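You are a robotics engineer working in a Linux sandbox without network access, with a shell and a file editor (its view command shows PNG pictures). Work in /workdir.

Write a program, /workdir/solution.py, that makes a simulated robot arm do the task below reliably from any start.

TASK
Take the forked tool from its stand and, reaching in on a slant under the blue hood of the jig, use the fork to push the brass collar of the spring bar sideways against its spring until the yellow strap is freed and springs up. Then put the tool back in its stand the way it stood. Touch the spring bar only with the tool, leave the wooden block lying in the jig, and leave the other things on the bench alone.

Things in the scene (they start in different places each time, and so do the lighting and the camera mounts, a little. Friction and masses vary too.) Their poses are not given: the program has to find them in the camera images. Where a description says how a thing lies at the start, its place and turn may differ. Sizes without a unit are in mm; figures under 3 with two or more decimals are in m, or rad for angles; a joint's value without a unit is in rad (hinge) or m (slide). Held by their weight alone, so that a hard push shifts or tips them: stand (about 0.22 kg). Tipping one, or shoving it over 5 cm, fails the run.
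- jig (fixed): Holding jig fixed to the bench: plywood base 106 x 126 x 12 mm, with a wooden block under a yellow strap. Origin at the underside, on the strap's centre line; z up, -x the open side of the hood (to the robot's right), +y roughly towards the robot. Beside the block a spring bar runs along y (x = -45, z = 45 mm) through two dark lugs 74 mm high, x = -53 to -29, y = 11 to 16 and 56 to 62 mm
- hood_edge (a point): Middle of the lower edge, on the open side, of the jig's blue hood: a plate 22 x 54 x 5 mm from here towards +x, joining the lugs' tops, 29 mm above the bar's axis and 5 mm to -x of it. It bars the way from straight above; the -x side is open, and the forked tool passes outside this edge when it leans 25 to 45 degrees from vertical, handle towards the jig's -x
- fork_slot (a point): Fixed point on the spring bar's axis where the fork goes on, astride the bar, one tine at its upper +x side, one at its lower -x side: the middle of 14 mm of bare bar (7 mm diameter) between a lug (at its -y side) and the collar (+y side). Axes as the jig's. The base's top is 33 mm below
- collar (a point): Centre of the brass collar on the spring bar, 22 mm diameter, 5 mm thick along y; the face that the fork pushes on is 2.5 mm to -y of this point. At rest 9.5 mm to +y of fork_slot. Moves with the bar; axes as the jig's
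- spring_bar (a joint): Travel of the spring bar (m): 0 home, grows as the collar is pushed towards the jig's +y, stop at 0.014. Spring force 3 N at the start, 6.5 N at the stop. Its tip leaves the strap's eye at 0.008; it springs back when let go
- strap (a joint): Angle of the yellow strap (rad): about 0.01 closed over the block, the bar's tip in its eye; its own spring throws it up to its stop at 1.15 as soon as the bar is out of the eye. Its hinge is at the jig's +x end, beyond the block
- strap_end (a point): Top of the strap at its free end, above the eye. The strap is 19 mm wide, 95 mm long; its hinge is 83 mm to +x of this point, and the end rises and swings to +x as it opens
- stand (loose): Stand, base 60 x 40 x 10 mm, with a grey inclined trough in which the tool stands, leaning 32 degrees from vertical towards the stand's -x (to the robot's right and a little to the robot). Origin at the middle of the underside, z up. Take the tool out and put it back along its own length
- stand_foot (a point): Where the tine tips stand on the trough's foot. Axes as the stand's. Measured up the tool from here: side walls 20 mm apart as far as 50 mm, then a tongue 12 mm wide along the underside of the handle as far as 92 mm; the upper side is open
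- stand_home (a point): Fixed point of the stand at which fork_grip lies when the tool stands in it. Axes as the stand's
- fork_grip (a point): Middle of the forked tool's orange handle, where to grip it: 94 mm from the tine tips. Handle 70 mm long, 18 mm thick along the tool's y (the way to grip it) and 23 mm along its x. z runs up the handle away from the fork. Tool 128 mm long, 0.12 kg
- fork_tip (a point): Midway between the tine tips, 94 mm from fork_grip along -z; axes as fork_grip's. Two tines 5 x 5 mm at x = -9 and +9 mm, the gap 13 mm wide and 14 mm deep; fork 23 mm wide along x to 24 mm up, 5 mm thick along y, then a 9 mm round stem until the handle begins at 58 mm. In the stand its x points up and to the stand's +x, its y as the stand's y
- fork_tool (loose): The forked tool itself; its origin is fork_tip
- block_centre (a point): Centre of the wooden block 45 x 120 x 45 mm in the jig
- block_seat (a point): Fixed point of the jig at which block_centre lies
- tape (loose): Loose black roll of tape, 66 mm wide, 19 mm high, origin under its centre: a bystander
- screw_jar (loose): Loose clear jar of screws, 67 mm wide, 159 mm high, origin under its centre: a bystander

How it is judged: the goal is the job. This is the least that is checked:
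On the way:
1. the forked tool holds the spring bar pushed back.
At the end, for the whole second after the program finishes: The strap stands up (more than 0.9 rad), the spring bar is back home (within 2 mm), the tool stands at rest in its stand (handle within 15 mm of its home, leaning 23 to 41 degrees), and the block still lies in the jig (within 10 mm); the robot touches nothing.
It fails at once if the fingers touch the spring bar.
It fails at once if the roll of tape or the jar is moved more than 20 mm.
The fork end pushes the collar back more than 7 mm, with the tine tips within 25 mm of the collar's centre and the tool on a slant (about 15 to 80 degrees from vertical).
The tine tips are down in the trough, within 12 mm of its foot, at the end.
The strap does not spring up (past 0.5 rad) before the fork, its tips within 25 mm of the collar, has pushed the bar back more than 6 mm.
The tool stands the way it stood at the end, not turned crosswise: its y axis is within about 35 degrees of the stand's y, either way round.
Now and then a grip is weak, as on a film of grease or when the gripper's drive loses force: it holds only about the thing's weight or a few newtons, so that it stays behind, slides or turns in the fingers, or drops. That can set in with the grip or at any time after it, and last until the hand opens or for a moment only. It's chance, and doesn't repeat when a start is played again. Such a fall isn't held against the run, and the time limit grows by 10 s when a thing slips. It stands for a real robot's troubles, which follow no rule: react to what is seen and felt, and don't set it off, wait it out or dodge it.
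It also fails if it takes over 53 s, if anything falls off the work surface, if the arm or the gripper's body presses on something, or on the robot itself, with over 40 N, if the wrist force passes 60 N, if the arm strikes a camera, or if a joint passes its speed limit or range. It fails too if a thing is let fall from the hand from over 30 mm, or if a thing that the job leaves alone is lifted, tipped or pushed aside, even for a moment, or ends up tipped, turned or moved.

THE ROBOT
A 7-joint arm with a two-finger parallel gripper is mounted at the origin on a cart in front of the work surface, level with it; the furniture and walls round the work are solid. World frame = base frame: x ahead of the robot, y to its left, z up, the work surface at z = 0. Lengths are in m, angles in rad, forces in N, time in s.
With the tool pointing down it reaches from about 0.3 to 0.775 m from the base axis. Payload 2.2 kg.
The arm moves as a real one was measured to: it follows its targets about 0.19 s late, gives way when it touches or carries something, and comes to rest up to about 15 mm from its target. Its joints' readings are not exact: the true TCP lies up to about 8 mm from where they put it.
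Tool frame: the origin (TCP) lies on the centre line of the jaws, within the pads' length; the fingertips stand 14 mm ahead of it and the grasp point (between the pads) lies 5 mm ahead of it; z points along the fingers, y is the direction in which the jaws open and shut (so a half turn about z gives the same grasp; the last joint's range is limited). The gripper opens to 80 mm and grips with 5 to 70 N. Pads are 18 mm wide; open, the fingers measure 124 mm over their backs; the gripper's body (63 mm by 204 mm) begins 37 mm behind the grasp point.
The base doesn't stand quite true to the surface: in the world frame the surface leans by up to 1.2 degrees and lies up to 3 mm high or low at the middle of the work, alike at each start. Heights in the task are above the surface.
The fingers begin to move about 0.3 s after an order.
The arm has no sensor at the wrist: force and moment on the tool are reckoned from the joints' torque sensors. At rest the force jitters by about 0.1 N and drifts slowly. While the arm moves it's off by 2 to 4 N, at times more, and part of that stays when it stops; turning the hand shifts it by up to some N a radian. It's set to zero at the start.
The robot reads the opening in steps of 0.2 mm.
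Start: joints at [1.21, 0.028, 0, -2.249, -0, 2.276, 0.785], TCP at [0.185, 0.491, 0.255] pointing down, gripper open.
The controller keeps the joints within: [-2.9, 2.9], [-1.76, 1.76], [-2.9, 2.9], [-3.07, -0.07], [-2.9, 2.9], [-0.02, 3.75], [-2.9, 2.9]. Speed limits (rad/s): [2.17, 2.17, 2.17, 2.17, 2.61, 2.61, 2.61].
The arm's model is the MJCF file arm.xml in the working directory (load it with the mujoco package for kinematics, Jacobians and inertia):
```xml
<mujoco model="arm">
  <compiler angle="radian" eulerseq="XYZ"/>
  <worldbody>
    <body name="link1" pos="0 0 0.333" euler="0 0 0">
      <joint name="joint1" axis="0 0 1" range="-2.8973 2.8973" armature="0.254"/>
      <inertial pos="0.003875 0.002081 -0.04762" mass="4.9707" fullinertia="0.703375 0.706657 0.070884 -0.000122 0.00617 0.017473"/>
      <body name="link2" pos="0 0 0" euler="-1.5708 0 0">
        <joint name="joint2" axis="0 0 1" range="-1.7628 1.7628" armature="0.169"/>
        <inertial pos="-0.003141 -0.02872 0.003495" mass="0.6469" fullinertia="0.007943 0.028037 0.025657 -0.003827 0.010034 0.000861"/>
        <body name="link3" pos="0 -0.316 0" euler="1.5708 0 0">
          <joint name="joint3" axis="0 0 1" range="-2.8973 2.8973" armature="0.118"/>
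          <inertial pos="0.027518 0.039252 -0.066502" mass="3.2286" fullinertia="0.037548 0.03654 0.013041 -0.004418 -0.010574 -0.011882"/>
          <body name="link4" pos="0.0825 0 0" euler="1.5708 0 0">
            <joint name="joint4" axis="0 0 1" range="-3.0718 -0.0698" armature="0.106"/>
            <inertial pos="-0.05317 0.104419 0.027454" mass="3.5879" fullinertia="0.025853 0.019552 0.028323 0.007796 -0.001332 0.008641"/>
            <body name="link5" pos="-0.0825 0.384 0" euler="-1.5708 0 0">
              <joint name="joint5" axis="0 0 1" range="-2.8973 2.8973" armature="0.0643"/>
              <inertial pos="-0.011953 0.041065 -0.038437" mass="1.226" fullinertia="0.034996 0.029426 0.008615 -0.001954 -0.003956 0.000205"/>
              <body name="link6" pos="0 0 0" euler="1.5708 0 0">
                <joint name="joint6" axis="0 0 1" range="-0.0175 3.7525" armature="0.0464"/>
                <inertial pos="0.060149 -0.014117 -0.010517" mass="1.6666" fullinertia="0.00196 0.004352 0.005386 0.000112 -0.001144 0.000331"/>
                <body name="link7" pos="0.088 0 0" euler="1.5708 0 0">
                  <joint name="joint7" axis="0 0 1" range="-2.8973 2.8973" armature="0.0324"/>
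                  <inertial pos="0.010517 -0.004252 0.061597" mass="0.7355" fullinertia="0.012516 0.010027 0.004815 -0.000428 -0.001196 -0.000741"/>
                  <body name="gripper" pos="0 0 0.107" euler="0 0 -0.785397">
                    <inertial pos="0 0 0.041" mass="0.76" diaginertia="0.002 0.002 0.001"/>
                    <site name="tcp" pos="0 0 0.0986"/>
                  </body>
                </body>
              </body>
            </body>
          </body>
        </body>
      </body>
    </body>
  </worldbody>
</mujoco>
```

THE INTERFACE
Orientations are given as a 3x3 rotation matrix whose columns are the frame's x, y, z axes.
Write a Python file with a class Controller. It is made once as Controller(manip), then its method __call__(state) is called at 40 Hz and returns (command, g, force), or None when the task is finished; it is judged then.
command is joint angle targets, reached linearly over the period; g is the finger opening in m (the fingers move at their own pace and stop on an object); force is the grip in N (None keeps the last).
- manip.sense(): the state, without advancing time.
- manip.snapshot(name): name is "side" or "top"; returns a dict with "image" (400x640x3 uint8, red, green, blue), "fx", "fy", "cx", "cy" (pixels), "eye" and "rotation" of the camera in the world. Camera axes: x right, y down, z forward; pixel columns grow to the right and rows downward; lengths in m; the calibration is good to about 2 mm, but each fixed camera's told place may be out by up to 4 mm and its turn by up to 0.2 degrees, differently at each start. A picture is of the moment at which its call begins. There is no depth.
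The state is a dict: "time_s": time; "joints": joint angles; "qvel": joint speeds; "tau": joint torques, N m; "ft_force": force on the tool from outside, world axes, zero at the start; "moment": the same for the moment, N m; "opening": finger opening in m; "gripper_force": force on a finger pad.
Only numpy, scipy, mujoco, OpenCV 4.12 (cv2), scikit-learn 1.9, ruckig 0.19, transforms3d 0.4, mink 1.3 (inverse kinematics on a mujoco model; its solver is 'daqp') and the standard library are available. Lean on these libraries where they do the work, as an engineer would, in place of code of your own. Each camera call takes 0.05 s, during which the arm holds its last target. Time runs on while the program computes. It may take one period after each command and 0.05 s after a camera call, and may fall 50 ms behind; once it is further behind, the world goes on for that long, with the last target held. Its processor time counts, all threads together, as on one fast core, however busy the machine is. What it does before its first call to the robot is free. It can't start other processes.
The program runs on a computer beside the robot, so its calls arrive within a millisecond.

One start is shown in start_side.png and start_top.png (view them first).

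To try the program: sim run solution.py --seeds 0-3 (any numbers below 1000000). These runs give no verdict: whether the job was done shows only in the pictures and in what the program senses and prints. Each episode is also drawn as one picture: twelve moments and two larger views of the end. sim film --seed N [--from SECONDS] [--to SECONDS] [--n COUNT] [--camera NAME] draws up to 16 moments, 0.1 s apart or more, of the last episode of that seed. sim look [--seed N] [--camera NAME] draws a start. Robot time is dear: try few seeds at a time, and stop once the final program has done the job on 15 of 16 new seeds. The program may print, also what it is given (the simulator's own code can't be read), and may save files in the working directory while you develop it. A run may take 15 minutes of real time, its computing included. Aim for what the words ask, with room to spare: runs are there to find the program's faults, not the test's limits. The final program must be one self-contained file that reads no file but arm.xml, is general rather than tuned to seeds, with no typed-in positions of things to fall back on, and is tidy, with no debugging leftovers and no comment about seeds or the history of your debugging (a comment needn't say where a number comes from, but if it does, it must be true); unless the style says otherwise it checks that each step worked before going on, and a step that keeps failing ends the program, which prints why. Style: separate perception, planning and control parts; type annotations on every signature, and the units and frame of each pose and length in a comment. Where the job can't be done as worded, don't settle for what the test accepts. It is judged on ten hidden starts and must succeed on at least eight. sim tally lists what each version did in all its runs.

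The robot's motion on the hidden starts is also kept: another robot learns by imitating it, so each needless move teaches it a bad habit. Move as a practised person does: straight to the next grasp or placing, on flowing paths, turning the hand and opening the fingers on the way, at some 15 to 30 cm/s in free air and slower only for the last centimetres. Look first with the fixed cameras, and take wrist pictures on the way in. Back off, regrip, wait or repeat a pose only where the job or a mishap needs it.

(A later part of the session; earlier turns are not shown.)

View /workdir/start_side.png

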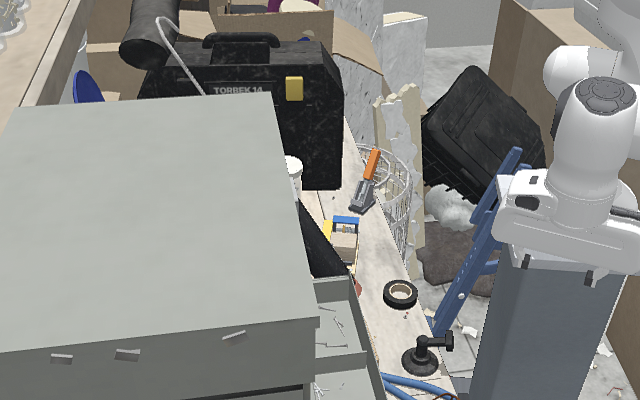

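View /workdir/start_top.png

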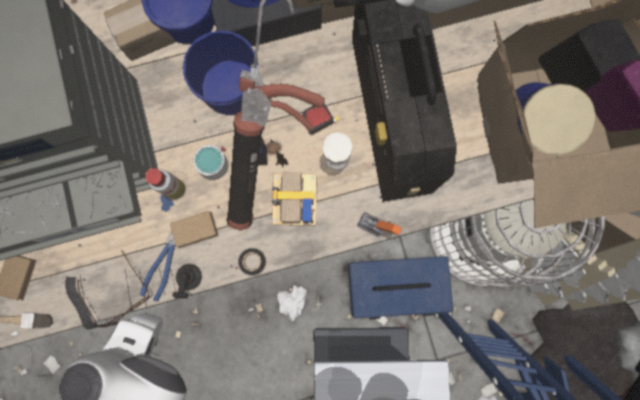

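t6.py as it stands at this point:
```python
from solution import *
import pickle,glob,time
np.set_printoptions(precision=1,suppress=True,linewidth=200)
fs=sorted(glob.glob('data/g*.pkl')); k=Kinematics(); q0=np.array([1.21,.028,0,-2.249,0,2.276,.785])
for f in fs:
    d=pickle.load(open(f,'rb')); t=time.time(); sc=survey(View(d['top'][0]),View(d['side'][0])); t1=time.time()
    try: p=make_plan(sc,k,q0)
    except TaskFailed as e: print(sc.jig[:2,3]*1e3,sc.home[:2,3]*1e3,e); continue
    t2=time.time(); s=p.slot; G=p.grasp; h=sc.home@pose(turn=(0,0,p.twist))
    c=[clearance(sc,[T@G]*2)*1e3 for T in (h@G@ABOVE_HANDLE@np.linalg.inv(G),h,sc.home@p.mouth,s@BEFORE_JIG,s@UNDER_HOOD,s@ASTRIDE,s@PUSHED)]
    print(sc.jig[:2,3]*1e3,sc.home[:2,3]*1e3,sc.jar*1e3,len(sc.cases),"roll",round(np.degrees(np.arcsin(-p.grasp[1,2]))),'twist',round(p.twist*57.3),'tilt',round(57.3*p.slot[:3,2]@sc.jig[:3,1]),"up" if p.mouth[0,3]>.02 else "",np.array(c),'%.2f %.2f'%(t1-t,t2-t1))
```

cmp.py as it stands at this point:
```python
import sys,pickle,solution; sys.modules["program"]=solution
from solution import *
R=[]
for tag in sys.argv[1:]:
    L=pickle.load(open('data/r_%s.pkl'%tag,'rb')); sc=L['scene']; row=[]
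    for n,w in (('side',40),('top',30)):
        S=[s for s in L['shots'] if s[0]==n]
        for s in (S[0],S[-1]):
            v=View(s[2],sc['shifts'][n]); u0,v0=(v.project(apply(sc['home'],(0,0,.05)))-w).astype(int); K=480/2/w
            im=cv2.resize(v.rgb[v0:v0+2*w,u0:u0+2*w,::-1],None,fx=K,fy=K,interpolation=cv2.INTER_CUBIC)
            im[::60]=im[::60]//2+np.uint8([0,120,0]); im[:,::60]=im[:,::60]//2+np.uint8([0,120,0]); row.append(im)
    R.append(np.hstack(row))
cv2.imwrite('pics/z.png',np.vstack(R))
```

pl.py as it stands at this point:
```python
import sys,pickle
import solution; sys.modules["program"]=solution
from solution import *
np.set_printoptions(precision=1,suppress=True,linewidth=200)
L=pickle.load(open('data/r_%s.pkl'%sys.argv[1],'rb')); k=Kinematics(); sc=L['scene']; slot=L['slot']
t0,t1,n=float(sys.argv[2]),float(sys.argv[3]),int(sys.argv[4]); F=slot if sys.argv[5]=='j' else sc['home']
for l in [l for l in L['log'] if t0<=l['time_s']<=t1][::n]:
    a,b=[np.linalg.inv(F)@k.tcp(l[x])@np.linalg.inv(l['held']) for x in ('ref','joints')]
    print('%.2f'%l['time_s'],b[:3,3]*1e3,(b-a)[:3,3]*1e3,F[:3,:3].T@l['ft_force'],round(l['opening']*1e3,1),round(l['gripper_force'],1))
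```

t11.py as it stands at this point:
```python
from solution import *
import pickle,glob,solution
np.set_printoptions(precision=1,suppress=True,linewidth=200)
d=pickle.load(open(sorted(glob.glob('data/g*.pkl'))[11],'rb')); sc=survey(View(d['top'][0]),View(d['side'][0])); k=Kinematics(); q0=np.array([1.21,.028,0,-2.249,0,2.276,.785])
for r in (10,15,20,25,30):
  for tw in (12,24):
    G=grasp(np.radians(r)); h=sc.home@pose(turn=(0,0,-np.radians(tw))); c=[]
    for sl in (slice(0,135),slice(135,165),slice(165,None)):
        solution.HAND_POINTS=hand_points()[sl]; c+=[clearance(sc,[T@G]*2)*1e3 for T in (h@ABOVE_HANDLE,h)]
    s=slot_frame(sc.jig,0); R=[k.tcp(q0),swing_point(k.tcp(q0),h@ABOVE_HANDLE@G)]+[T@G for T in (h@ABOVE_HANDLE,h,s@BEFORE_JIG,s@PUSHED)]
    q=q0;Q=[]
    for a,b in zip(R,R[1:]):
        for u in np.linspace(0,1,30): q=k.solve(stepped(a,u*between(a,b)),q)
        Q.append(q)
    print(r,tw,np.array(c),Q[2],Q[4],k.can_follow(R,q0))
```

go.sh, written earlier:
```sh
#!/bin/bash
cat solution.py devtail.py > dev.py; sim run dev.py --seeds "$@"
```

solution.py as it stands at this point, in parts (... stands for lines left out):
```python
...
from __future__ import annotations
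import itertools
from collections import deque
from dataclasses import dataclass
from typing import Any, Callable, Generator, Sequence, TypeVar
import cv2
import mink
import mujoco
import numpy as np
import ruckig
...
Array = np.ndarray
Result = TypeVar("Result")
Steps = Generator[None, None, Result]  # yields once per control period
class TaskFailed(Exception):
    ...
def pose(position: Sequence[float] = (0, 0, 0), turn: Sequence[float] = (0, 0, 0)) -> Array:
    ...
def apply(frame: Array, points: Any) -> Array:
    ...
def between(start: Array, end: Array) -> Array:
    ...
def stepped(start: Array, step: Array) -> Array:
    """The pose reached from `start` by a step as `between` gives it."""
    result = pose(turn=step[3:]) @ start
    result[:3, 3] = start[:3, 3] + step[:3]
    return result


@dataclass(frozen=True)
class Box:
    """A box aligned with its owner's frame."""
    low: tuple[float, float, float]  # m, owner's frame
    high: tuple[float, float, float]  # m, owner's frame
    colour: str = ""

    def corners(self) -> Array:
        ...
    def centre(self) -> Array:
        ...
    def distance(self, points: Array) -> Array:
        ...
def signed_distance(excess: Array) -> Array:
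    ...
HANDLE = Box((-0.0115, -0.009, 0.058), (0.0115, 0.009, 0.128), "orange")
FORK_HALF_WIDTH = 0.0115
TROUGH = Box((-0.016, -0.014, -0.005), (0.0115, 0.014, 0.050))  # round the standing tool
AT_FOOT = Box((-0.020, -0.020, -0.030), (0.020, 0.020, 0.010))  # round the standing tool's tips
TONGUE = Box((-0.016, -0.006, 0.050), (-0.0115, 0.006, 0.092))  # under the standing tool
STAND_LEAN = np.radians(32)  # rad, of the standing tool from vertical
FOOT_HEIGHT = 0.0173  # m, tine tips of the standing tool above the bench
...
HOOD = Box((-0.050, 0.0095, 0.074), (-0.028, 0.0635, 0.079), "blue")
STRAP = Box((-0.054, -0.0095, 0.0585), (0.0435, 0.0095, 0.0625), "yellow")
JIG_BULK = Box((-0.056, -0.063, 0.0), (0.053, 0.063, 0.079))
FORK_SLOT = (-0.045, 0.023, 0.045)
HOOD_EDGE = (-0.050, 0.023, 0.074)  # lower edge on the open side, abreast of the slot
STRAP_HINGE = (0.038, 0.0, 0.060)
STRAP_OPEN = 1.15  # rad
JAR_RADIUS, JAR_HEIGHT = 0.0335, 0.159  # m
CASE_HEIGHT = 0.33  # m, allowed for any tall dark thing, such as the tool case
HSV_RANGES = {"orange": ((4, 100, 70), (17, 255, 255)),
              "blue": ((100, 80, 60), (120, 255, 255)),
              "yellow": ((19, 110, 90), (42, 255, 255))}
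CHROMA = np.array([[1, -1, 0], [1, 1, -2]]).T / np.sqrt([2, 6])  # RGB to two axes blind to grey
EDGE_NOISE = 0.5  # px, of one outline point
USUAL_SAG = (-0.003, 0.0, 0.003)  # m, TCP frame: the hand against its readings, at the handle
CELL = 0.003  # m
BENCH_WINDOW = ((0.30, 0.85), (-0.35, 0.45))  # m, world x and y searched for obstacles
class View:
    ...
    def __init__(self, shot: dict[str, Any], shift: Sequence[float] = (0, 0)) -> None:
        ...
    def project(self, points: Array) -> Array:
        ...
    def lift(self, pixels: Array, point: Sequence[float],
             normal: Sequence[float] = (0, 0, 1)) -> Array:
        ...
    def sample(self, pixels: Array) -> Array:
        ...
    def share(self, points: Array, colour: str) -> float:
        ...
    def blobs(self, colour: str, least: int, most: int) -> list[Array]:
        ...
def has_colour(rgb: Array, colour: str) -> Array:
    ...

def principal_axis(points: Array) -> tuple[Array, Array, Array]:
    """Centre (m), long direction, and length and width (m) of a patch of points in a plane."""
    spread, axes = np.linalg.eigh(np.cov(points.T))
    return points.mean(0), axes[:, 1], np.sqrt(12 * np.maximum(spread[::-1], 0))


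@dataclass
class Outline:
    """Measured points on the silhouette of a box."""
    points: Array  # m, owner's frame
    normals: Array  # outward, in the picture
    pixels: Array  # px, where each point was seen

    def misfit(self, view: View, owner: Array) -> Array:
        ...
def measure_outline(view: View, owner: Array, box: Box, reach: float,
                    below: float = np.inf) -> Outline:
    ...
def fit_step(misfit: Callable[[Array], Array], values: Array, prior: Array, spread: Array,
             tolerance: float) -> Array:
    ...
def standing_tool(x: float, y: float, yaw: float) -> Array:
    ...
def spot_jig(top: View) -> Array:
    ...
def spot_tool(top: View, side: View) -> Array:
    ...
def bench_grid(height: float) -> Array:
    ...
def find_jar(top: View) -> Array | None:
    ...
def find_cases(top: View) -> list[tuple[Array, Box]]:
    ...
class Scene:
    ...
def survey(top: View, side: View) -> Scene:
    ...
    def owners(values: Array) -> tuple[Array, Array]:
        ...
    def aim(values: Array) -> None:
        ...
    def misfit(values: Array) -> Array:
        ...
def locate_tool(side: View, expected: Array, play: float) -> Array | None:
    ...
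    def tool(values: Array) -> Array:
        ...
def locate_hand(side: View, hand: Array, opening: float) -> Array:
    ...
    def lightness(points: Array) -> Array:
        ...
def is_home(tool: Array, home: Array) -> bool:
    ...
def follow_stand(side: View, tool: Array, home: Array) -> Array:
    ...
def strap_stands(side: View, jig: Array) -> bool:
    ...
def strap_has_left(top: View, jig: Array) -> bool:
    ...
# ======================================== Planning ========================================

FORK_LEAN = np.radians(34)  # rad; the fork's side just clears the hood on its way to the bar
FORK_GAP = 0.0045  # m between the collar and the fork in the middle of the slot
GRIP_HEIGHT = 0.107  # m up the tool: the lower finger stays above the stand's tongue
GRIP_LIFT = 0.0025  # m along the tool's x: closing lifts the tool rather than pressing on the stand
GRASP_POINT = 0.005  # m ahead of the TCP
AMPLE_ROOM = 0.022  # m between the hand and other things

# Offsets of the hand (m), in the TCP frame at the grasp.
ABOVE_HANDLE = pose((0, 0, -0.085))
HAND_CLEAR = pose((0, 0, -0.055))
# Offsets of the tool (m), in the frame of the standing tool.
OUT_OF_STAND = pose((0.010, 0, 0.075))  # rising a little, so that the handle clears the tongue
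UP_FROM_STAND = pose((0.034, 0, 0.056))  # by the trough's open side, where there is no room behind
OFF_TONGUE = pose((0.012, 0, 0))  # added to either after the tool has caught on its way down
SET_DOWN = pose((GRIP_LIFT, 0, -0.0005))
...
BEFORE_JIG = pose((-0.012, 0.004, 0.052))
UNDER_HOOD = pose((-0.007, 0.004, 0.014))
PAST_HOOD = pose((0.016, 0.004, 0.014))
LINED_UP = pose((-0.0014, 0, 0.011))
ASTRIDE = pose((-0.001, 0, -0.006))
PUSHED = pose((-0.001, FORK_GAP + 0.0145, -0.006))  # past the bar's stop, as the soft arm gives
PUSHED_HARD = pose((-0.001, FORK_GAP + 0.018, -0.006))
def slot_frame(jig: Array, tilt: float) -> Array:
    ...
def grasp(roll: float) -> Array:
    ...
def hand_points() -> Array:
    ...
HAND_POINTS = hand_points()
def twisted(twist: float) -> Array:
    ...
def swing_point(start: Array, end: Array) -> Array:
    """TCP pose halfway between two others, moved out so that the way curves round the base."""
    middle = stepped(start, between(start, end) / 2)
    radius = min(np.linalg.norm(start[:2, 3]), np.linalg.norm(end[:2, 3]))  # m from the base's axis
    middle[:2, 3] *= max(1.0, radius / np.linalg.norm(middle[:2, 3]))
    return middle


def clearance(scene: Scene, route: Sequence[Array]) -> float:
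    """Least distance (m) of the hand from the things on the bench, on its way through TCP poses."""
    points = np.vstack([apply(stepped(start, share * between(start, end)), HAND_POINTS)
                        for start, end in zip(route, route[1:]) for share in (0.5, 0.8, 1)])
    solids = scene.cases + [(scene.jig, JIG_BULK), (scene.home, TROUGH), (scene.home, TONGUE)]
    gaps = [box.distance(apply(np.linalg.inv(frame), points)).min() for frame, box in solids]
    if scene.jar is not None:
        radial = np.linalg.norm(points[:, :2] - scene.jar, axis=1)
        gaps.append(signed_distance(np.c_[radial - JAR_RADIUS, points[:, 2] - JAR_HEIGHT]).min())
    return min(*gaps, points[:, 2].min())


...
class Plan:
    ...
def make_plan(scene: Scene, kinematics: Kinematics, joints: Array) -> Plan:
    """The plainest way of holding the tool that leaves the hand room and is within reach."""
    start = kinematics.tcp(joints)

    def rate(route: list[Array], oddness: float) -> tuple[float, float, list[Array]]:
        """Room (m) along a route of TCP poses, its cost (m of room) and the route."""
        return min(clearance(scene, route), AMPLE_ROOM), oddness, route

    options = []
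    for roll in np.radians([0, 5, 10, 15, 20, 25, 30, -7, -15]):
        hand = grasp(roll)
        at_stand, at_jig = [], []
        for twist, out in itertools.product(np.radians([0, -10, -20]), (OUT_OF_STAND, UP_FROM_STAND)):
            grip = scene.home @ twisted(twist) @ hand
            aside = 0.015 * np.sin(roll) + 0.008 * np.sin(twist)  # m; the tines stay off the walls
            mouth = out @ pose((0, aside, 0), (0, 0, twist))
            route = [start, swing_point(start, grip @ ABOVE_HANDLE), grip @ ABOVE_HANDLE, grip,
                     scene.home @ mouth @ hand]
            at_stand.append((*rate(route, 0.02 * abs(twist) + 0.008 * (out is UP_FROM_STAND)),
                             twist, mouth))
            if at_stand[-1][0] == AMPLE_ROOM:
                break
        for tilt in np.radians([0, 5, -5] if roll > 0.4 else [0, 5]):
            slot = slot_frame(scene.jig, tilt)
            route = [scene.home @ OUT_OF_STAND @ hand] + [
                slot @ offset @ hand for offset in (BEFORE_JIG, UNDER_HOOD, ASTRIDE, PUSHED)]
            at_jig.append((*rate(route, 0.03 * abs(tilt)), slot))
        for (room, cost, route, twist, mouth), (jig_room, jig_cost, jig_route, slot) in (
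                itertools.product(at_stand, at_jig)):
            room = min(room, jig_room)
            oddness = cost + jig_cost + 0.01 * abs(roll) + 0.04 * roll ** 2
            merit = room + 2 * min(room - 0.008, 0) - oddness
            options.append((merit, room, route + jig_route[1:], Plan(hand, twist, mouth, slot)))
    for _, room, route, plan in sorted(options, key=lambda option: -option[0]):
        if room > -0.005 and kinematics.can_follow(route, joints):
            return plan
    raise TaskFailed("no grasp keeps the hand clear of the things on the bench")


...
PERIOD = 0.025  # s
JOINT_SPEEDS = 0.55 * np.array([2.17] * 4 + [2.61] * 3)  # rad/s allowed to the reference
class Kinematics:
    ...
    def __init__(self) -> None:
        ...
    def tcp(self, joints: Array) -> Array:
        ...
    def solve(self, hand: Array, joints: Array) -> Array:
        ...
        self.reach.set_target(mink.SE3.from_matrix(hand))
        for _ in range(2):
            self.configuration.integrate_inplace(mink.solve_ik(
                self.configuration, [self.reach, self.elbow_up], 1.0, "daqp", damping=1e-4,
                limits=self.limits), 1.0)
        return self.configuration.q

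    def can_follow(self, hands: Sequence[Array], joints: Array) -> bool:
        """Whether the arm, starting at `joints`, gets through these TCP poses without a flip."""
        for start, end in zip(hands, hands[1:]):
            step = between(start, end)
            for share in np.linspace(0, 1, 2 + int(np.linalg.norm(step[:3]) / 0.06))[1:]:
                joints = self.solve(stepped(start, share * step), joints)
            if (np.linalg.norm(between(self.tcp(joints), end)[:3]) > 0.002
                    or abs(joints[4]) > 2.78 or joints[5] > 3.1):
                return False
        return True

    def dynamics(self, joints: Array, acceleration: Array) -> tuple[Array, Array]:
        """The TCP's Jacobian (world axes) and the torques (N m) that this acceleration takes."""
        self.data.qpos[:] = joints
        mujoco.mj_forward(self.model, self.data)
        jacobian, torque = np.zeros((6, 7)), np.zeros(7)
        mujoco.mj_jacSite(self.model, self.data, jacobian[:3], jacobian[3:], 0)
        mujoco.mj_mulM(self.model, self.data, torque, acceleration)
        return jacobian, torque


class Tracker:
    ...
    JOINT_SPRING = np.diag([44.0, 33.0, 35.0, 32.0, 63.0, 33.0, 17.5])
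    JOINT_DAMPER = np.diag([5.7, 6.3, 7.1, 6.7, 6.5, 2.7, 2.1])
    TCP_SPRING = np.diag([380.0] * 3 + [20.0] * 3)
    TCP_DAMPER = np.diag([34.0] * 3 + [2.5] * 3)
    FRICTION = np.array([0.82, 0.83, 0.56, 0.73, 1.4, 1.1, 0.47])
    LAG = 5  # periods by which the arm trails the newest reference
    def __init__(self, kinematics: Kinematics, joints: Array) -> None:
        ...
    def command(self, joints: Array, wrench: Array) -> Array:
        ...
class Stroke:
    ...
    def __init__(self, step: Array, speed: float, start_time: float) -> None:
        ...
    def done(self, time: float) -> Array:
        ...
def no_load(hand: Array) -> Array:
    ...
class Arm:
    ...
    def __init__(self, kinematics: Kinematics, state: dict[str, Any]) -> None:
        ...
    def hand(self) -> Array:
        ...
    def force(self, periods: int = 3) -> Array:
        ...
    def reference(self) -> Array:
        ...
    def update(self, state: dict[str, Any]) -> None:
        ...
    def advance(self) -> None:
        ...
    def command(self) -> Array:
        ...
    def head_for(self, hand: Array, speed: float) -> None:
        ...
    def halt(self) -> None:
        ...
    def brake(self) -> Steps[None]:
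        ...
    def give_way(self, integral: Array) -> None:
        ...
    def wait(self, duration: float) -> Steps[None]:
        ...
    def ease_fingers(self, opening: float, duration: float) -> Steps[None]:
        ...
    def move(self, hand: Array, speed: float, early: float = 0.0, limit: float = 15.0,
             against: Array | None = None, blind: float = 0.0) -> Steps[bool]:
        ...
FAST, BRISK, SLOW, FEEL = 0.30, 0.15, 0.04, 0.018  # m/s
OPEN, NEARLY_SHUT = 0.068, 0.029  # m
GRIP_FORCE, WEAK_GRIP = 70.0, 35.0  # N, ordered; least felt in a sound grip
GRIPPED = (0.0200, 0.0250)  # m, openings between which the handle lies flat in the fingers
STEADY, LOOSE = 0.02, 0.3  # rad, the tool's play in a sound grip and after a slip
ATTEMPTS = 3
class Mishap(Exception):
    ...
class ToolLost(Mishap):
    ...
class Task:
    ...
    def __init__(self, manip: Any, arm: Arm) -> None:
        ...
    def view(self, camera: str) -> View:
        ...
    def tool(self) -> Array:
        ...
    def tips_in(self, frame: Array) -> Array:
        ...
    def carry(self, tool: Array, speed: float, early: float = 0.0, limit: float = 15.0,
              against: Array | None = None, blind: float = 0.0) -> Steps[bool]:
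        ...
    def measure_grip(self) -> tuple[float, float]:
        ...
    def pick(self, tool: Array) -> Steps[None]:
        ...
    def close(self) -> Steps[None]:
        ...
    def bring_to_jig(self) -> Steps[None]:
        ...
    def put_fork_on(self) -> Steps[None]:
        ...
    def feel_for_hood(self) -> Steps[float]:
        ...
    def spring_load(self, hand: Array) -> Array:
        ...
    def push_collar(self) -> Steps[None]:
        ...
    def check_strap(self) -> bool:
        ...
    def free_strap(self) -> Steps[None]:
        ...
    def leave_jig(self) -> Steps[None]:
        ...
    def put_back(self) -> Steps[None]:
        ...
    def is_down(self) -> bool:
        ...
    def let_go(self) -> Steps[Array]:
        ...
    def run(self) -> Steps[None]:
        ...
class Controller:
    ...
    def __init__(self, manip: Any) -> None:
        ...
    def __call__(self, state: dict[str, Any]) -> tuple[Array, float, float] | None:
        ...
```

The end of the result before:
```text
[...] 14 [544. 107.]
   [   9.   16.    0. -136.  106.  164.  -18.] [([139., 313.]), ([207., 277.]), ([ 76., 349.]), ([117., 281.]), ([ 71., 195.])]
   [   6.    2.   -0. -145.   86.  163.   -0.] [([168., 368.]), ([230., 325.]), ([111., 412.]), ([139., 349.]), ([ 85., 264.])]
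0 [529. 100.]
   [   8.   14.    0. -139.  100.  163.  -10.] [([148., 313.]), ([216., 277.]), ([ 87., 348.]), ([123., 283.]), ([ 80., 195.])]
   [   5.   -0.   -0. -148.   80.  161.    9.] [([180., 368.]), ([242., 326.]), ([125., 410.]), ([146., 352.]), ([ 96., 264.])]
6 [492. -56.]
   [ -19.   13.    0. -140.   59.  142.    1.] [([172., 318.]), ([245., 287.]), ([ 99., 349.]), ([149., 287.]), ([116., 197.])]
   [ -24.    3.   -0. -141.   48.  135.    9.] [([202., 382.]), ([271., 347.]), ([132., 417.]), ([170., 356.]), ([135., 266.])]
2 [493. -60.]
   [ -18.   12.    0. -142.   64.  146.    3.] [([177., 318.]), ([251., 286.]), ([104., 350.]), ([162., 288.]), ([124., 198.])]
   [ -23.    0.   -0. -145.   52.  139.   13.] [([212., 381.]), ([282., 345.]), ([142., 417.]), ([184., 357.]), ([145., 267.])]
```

```bash
cd /workdir && python - <<'E'
s=open('solution.py').read()
def rep(a,b):
    global s
    assert s.count(a)==1,(s.count(a),a)
    s=s.replace(a,b)
def swap(a,b,new):
    global s
    i,j=s.index(a),s.index(b); s=s[:i]+new+s[j:]
swap('def clearance(','@dataclass\nclass Plan','''def gap(scene: Scene, points: Array) -> float:
    """Least distance (m) of points (m, world) from the bench and the things on it."""
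    solids = scene.cases + [(scene.jig, JIG_BULK), (scene.home, TROUGH), (scene.home, TONGUE)]
    gaps = [box.distance(apply(np.linalg.inv(frame), points)).min() for frame, box in solids]
    if scene.jar is not None:
        radial = np.linalg.norm(points[:, :2] - scene.jar, axis=1)
        gaps.append(signed_distance(np.c_[radial - JAR_RADIUS, points[:, 2] - JAR_HEIGHT]).min())
    return min(*gaps, points[:, 2].min())


def clearance(scene: Scene, route: Sequence[Array]) -> float:
    """Least distance (m) of the hand from the things on the bench, on its way through TCP poses."""
    return gap(scene, np.vstack([apply(stepped(start, share * between(start, end)), HAND_POINTS)
                                 for start, end in zip(route, route[1:]) for share in (0.5, 0.8, 1)]))


def arm_fits(scene: Scene, kinematics: Kinematics, route: Sequence[Array], joints: Array) -> bool:
    """Whether the arm, from `joints`, gets through these TCP poses without a flip or a knock."""
    for start, end in zip(route, route[1:]):
        step = between(start, end)
        for share in np.linspace(0, 1, 2 + int(np.linalg.norm(step[:3]) / 0.06))[1:]:
            joints = kinematics.solve(stepped(start, share * step), joints)
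        if (np.linalg.norm(between(kinematics.tcp(joints), end)[:3]) > 0.002
                or abs(joints[4]) > 2.78 or joints[5] > 3.1
                or gap(scene, kinematics.wrist_housing(joints)[None]) < HOUSING_ROOM):
            return False
    return True


''')
swap('    def can_follow','    def dynamics','''    def wrist_housing(self, joints: Array) -> Array:
        """Middle (m, world) of the housing that stands out from the wrist along joint 6's axis."""
        self.tcp(joints)
        link = self.data.body("link6")
        return link.xpos - 0.08 * link.xmat.reshape(3, 3)[:, 2]

''')
rep("kinematics.can_follow(route, joints)","arm_fits(scene, kinematics, route, joints)")
rep("AMPLE_ROOM = 0.022  # m between the hand and other things\n","AMPLE_ROOM = 0.022  # m between the hand and other things\nHOUSING_ROOM = 0.062  # m from the middle of the wrist's housing: its radius and a margin\n")
rep("0.015 * np.sin(roll) + 0.008 * np.sin(twist)  #","0.008 * (np.sin(roll) + np.sin(twist))  #")
rep("no grasp keeps the hand clear","no grasp keeps the arm clear")
open('solution.py','w').write(s)
E
python t6.py > b.txt; grep -c roll b.txt; grep -E "roll (10|15|20|25|30)|no grasp|roll -" b.txt
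```

```text
40
[565.3 202.7] [529.4 100. ] [657.  82.] 1 roll 10 twist 0 tilt 0  [50.3 33.5 36.8 31.3 35.6 35.6 39.2] 0.30 0.23
[597.5 188.3] [480.4  70.5] [570.  79.] 1 roll 15 twist 0 tilt 5  [91.8 52.4 69.8 58.  24.6 14.7 17.3] 0.24 0.16
[483.7 216.5] [583.4 115.1] [651. 196.] 1 roll 25 twist -20 tilt 0 up [ 23.6   5.9   6.8 133.8 105.2  89.6  91.9] 0.24 0.37
[521.6 163. ] [511.1  30.6] [636. 103.] 1 roll 10 twist 0 tilt 0  [46.3 22.3 30.6 76.8 57.  39.3 54.3] 0.23 0.23
[527.5 226.1] [544.4 106.6] [651. 109.] 1 roll 15 twist 0 tilt 0  [45.6 21.5 25.7 57.5 61.6 44.4 55.8] 0.24 0.25
[492.5 189. ] [596.   98.7] [633. 181.] 1 roll 20 twist -10 tilt 0 up [ 18.1   1.3   2.2 101.1 101.4  92.8  92.6] 0.23 0.51
[494.2 191.3] [580.7 121. ] [639. 187.] 1 roll 25 twist -20 tilt -5 up [ 33.1  15.5  16.6 134.4 106.   92.7  93.8] 0.24 0.41
[546.7  95.7] [479.8 -40.9] [639. 205.] 1 roll 10 twist 0 tilt 5  [84.9 44.4 66.2 63.6 39.7 22.6 37.6] 0.24 0.13
[491.1 179.4] [593.1 100. ] [633. 190.] 1 roll 15 twist -10 tilt 0 up [21.7  8.   9.2 70.8 71.6 69.7 88.2] 0.26 0.73
[573.9 201.1] [479.5 -34.9] no grasp keeps the arm clear of the things on the bench
```

```bash
cd /workdir && ./go.sh 27,35,12 | grep -v drawn; python cmp.py 492_188 491_179 483_216; python pl.py 492_188 4.2 6 4 h
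```

View /workdir/pics/z.png

```text
seed 27: ran (7.01 s, 0.18 s of it while the program computed)
  peaks (forces smoothed over 0.04 s; joint_speed as a share of its limit): {'wrist_N': 13.98, 'joint_speed': 0.58}
  printed:
    0.00 492_188 home [596.   98.6  17.5]
    0.00 roll 20 twist -10 tilt 0
    3.08 hand [-8.5  0.   0.5]
    5.61 contact [-0.   0.6 -1.4]
    Stopped: the arm met something on its way to the jig.
    5.61 end held [-0.   7.8 -3.4  0.   0.   0. ]
    strap False False
seed 35: ran (16.92 s, 0.27 s of it while the program computed)
  peaks (forces smoothed over 0.04 s; joint_speed as a share of its limit): {'wrist_N': 6.28, 'joint_speed': 0.56}
  printed:
    0.00 491_179 home [593.1 100.   17.7]
    0.00 roll 15 twist -10 tilt 0
    3.07 hand [-10.   0.   1.]
    6.14 wide 3 [ 0.  -5.5 -1.   0.3 -0.   0. ]
    6.14 look 3 [ 0.  -5.7 -1.   0.2 -0.   0. ]
    7.47 contact [-2.3 -3.  -4.2]
    7.62 hood x err -3.7
    7.62 look 4 [ 0.  -0.2  0.2 -0.4 -0.  -0. ]
    10.77 look 6 [ 0.   0.4 -0.   0.4  0.  -0. ]
    12.77 wide 7 [-0.   8.7  0.6  2.6  0.  -0. ]
    12.77 look 7 [-0.   6.3  0.6  0.8  0.  -0. ]
    15.47 wide 8 [ 0.  -7.3 -2.5 -2.9 -0.   0. ]
    15.47 end held [-0.  10.2 -3.8  1.  -0.  -0. ]
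    strap True True
seed 12: ran (18.22 s, 0.47 s of it while the program computed)
  peaks (forces smoothed over 0.04 s; joint_speed as a share of its limit): {'wrist_N': 5.51, 'joint_speed': 0.63}
  printed:
    0.00 483_216 home [583.3 115.1  17.8]
    0.00 roll 25 twist -20 tilt 0
    3.29 hand [-9.   0.   2.8]
    6.59 look 3 [ 0.  -4.2  1.8  1.8  0.   0. ]
    8.27 contact [-0.6 -1.9 -3.5]
    8.42 hood x err -0.2
    8.42 look 4 [0.  0.7 0.9 1.  0.  0. ]
    11.57 look 6 [ 0.  -0.2  0.1  0.4  0.   0. ]
    13.89 wide 7 [-0.   9.5 -3.2  2.9  0.   0. ]
    13.89 look 7 [-0.   7.  -3.2  1.   0.   0. ]
    14.87 contact [-1.5  0.4  4.4]
    15.02 look 8 [-0.  -1.6  0.5  0.2  0.  -0. ]
    16.77 wide 9 [ 0.  -5.8 -1.8 -4.  -0.   0. ]
    16.77 end held [-0.   8.8 -6.   4.3  0.  -0. ]
    strap True True
3 run
4.21 [ 4.   3.3 -2.3] [-0.1  5.4 -2.3] [-0.7 12.9 -1. ] 25.8 0.3
4.31 [ 4.   3.3 -2.3] [-0.   5.4 -2.3] [-0.8 13.2 -1.4] 23.7 1.4
4.41 [ 4.   3.3 -2.2] [-0.1  5.4 -2.2] [-0.8 13.5 -2.2] 22.6 69.0
4.51 [ 4.   3.3 -2.2] [-0.   5.3 -2.2] [-0.6 13.8 -2.2] 22.6 69.0
4.61 [ 4.1  3.2 -2.2] [ 0.   5.3 -2.3] [-0.1 16.2 -2.1] 22.6 69.0
4.71 [ 4.4  3.2 -2. ] [-0.3  5.2 -3.3] [-0.8 16.2 -5.6] 22.6 69.0
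4.81 [6.  3.1 0.4] [-1.3  4.9 -5.5] [-2. 14. -8.] 22.6 69.0
4.91 [10.9  2.4  7.8] [-0.9  3.6 -6.7] [-1.5 13.9 -8. ] 22.6 69.0
5.01 [19.6  1.8 20. ] [ 1.7  2.3 -5.8] [ 0.3 14.8 -7.7] 22.6 69.0
5.11 [27.4  1.8 33.8] [ 3.2  1.6 -3.7] [ 0.2 14.  -7.7] 22.6 69.0
5.21 [32.5  2.5 45.2] [ 3.2  1.7 -2.1] [ 1.3 13.9 -7.3] 22.6 69.0
5.31 [34.3  2.9 52. ] [ 1.7  1.6 -1.4] [ 2.3 13.5 -7.4] 22.6 69.0
5.41 [33.4  3.6 56. ] [ 0.4  0.  -0.3] [ 1.1  9.6 -5.5] 22.6 69.0
5.51 [29.   6.2 61.4] [-1.1 -5.5  3. ] [ 0.5  1.9 -3. ] 22.6 69.0
5.61 [20.2 14.4 68.9] [-5.7 -8.3  7.8] [-0.1  0.  -1.7] 22.6 69.0
```

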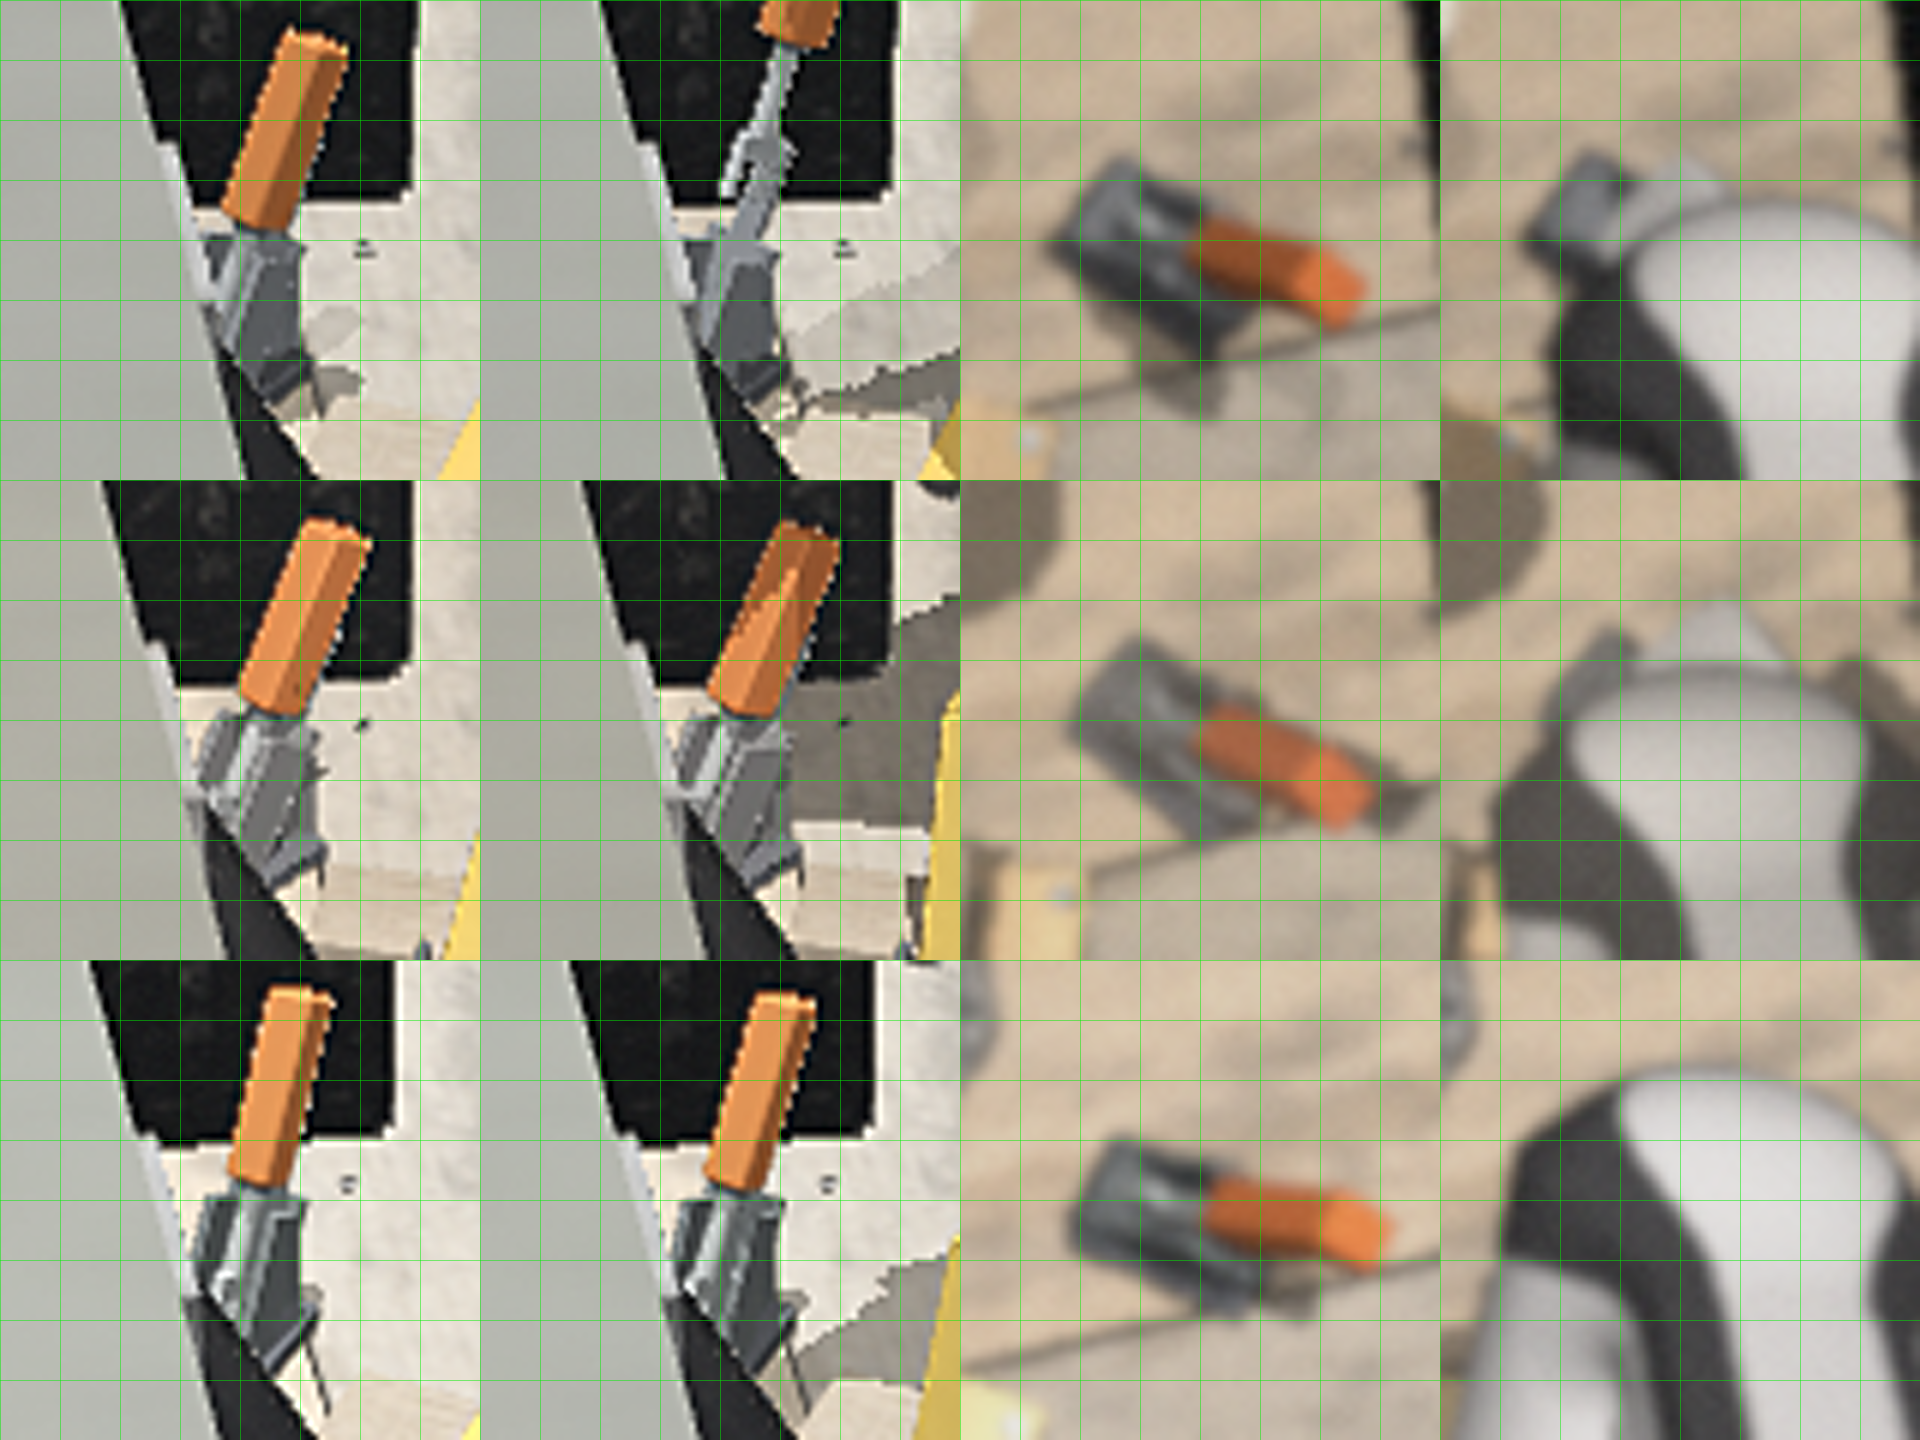

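```bash
cd /workdir && cat > t11.py <<'E'
from solution import *
import pickle,glob,sys
np.set_printoptions(precision=0,suppress=True,linewidth=200)
fs=sorted(glob.glob('data/g*.pkl')); k=Kinematics(); q0=np.array([1.21,.028,0,-2.249,0,2.276,.785])
for i in (26,11):
  d=pickle.load(open(fs[i],'rb')); sc=survey(View(d['top'][0]),View(d['side'][0])); st=k.tcp(q0); print(np.degrees(np.arctan2(sc.home[1,0],sc.home[0,0])))
  for r in (15,20,25,30):
    G=grasp(np.radians(r))
    for tw in (-10,-20,-30):
        t=np.radians(tw); g=sc.home@twisted(t)@G; m=lambda o:sc.home@o@pose((0,.008*(np.sin(np.radians(r))+np.sin(t)),0),(0,0,t))@G
        R=[st,swing_point(st,g@ABOVE_HANDLE),g@ABOVE_HANDLE,g,m(UP_FROM_STAND)]
        P=apply(g,HAND_POINTS); F,B=sc.cases[0]; D=B.distance(apply(np.linalg.inv(F),P)); j=D.argmin()
        print(r,tw,np.array([clearance(sc,R[n:n+2]) for n in range(4)])*1e3,'case %.1f'%(D[j]*1e3),HAND_POINTS[j]*1e3,P[j]*1e3,arm_fits(sc,k,R,q0),[arm_fits(sc,k,R+[slot_frame(sc.jig,np.radians(ti))@o@G for o in (BEFORE_JIG,UNDER_HOOD,ASTRIDE,PUSHED)],q0) for ti in (0,-5)])
E
python t11.py
```

```text
59.41390947641356
15 -10 [146.   5.  -6.  -4.] case -6.1 [  50.    0. -120.] [540. -20. 222.] True [True, True]
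15 -20 [147.   5.  -6.  -3.] case -6.5 [  50.    0. -120.] [540. -21. 221.] True [True, True]
15 -30 [150.   3.  -6.  -4.] case -6.5 [  50.    0. -120.] [540. -22. 221.] True [True, True]
20 -10 [147.  16.   1.   2.] case 1.0 [ 30.  44. -32.] [540.  -8. 124.] True [True, True]
20 -20 [149.  15.   0.   4.] case 0.3 [  50.    0. -120.] [532. -13. 224.] True [True, True]
20 -30 [153.  14.  -1.   3.] case -1.4 [  50.    0. -120.] [534. -14. 225.] False [False, False]
25 -10 [148.  27.   3.   4.] case 3.3 [ 30.  44. -32.] [537.  -6. 126.] False [False, False]
25 -20 [151.  26.   8.   9.] case 8.1 [ 30.  44. -32.] [532.  -2. 127.] False [False, False]
25 -30 [155.  25.   7.  10.] case 7.2 [  50.    0. -120.] [527.  -4. 228.] False [False, False]
30 -10 [150.  38.   6.   7.] case 5.9 [ 30.  44. -32.] [533.  -4. 127.] False [False, False]
30 -20 [153.  37.  11.  13.] case 11.0 [ 30.  44. -32.] [529.   1. 129.] False [False, False]
30 -30 [158.  36.  17.  19.] case 17.1 [ 30.  44. -32.] [526.   6. 130.] False [False, False]
69.45676265026769
15 -10 [144.   1. -10.  -9.] case -8.9 [  50.    0. -120.] [551. -12. 222.] True [True, True]
15 -20 [146.   1. -11. -11.] case -10.4 [  50.    0. -120.] [551. -13. 222.] True [True, True]
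15 -30 [148.  -3. -12. -13.] case -11.6 [  50.    0. -120.] [552. -14. 221.] True [True, True]
20 -10 [144.  10.  -4.  -4.] case -4.1 [ 28.  58. -32.] [540.  -9. 117.] True [True, True]
20 -20 [147.  10.  -3.  -3.] case -2.6 [  50.    0. -120.] [542.  -7. 225.] True [True, True]
20 -30 [150.   8.  -5.  -4.] case -2.9 [  50.    0. -120.] [544.  -7. 225.] True [True, True]
25 -10 [145.  21.  -2.  -2.] case -2.4 [ 28.  58. -32.] [536.  -7. 118.] True [True, True]
25 -20 [148.  21.   4.   5.] case 3.8 [ 28.  58. -32.] [529.  -2. 119.] True [True, True]
25 -30 [151.  21.   6.   5.] case 6.3 [  50.    0. -120.] [536.   1. 229.] False [False, False]
30 -10 [145.  31.  -0.   2.] case -0.5 [ 28.  58. -32.] [533.  -6. 119.] False [False, False]
30 -20 [148.  31.   7.  10.] case 7.4 [ 28.  58. -32.] [526.  -1. 121.] False [False, False]
30 -30 [152.  32.  16.  16.] case 16.0 [  50.    0. -120.] [528.  10. 231.] False [False, False]
```

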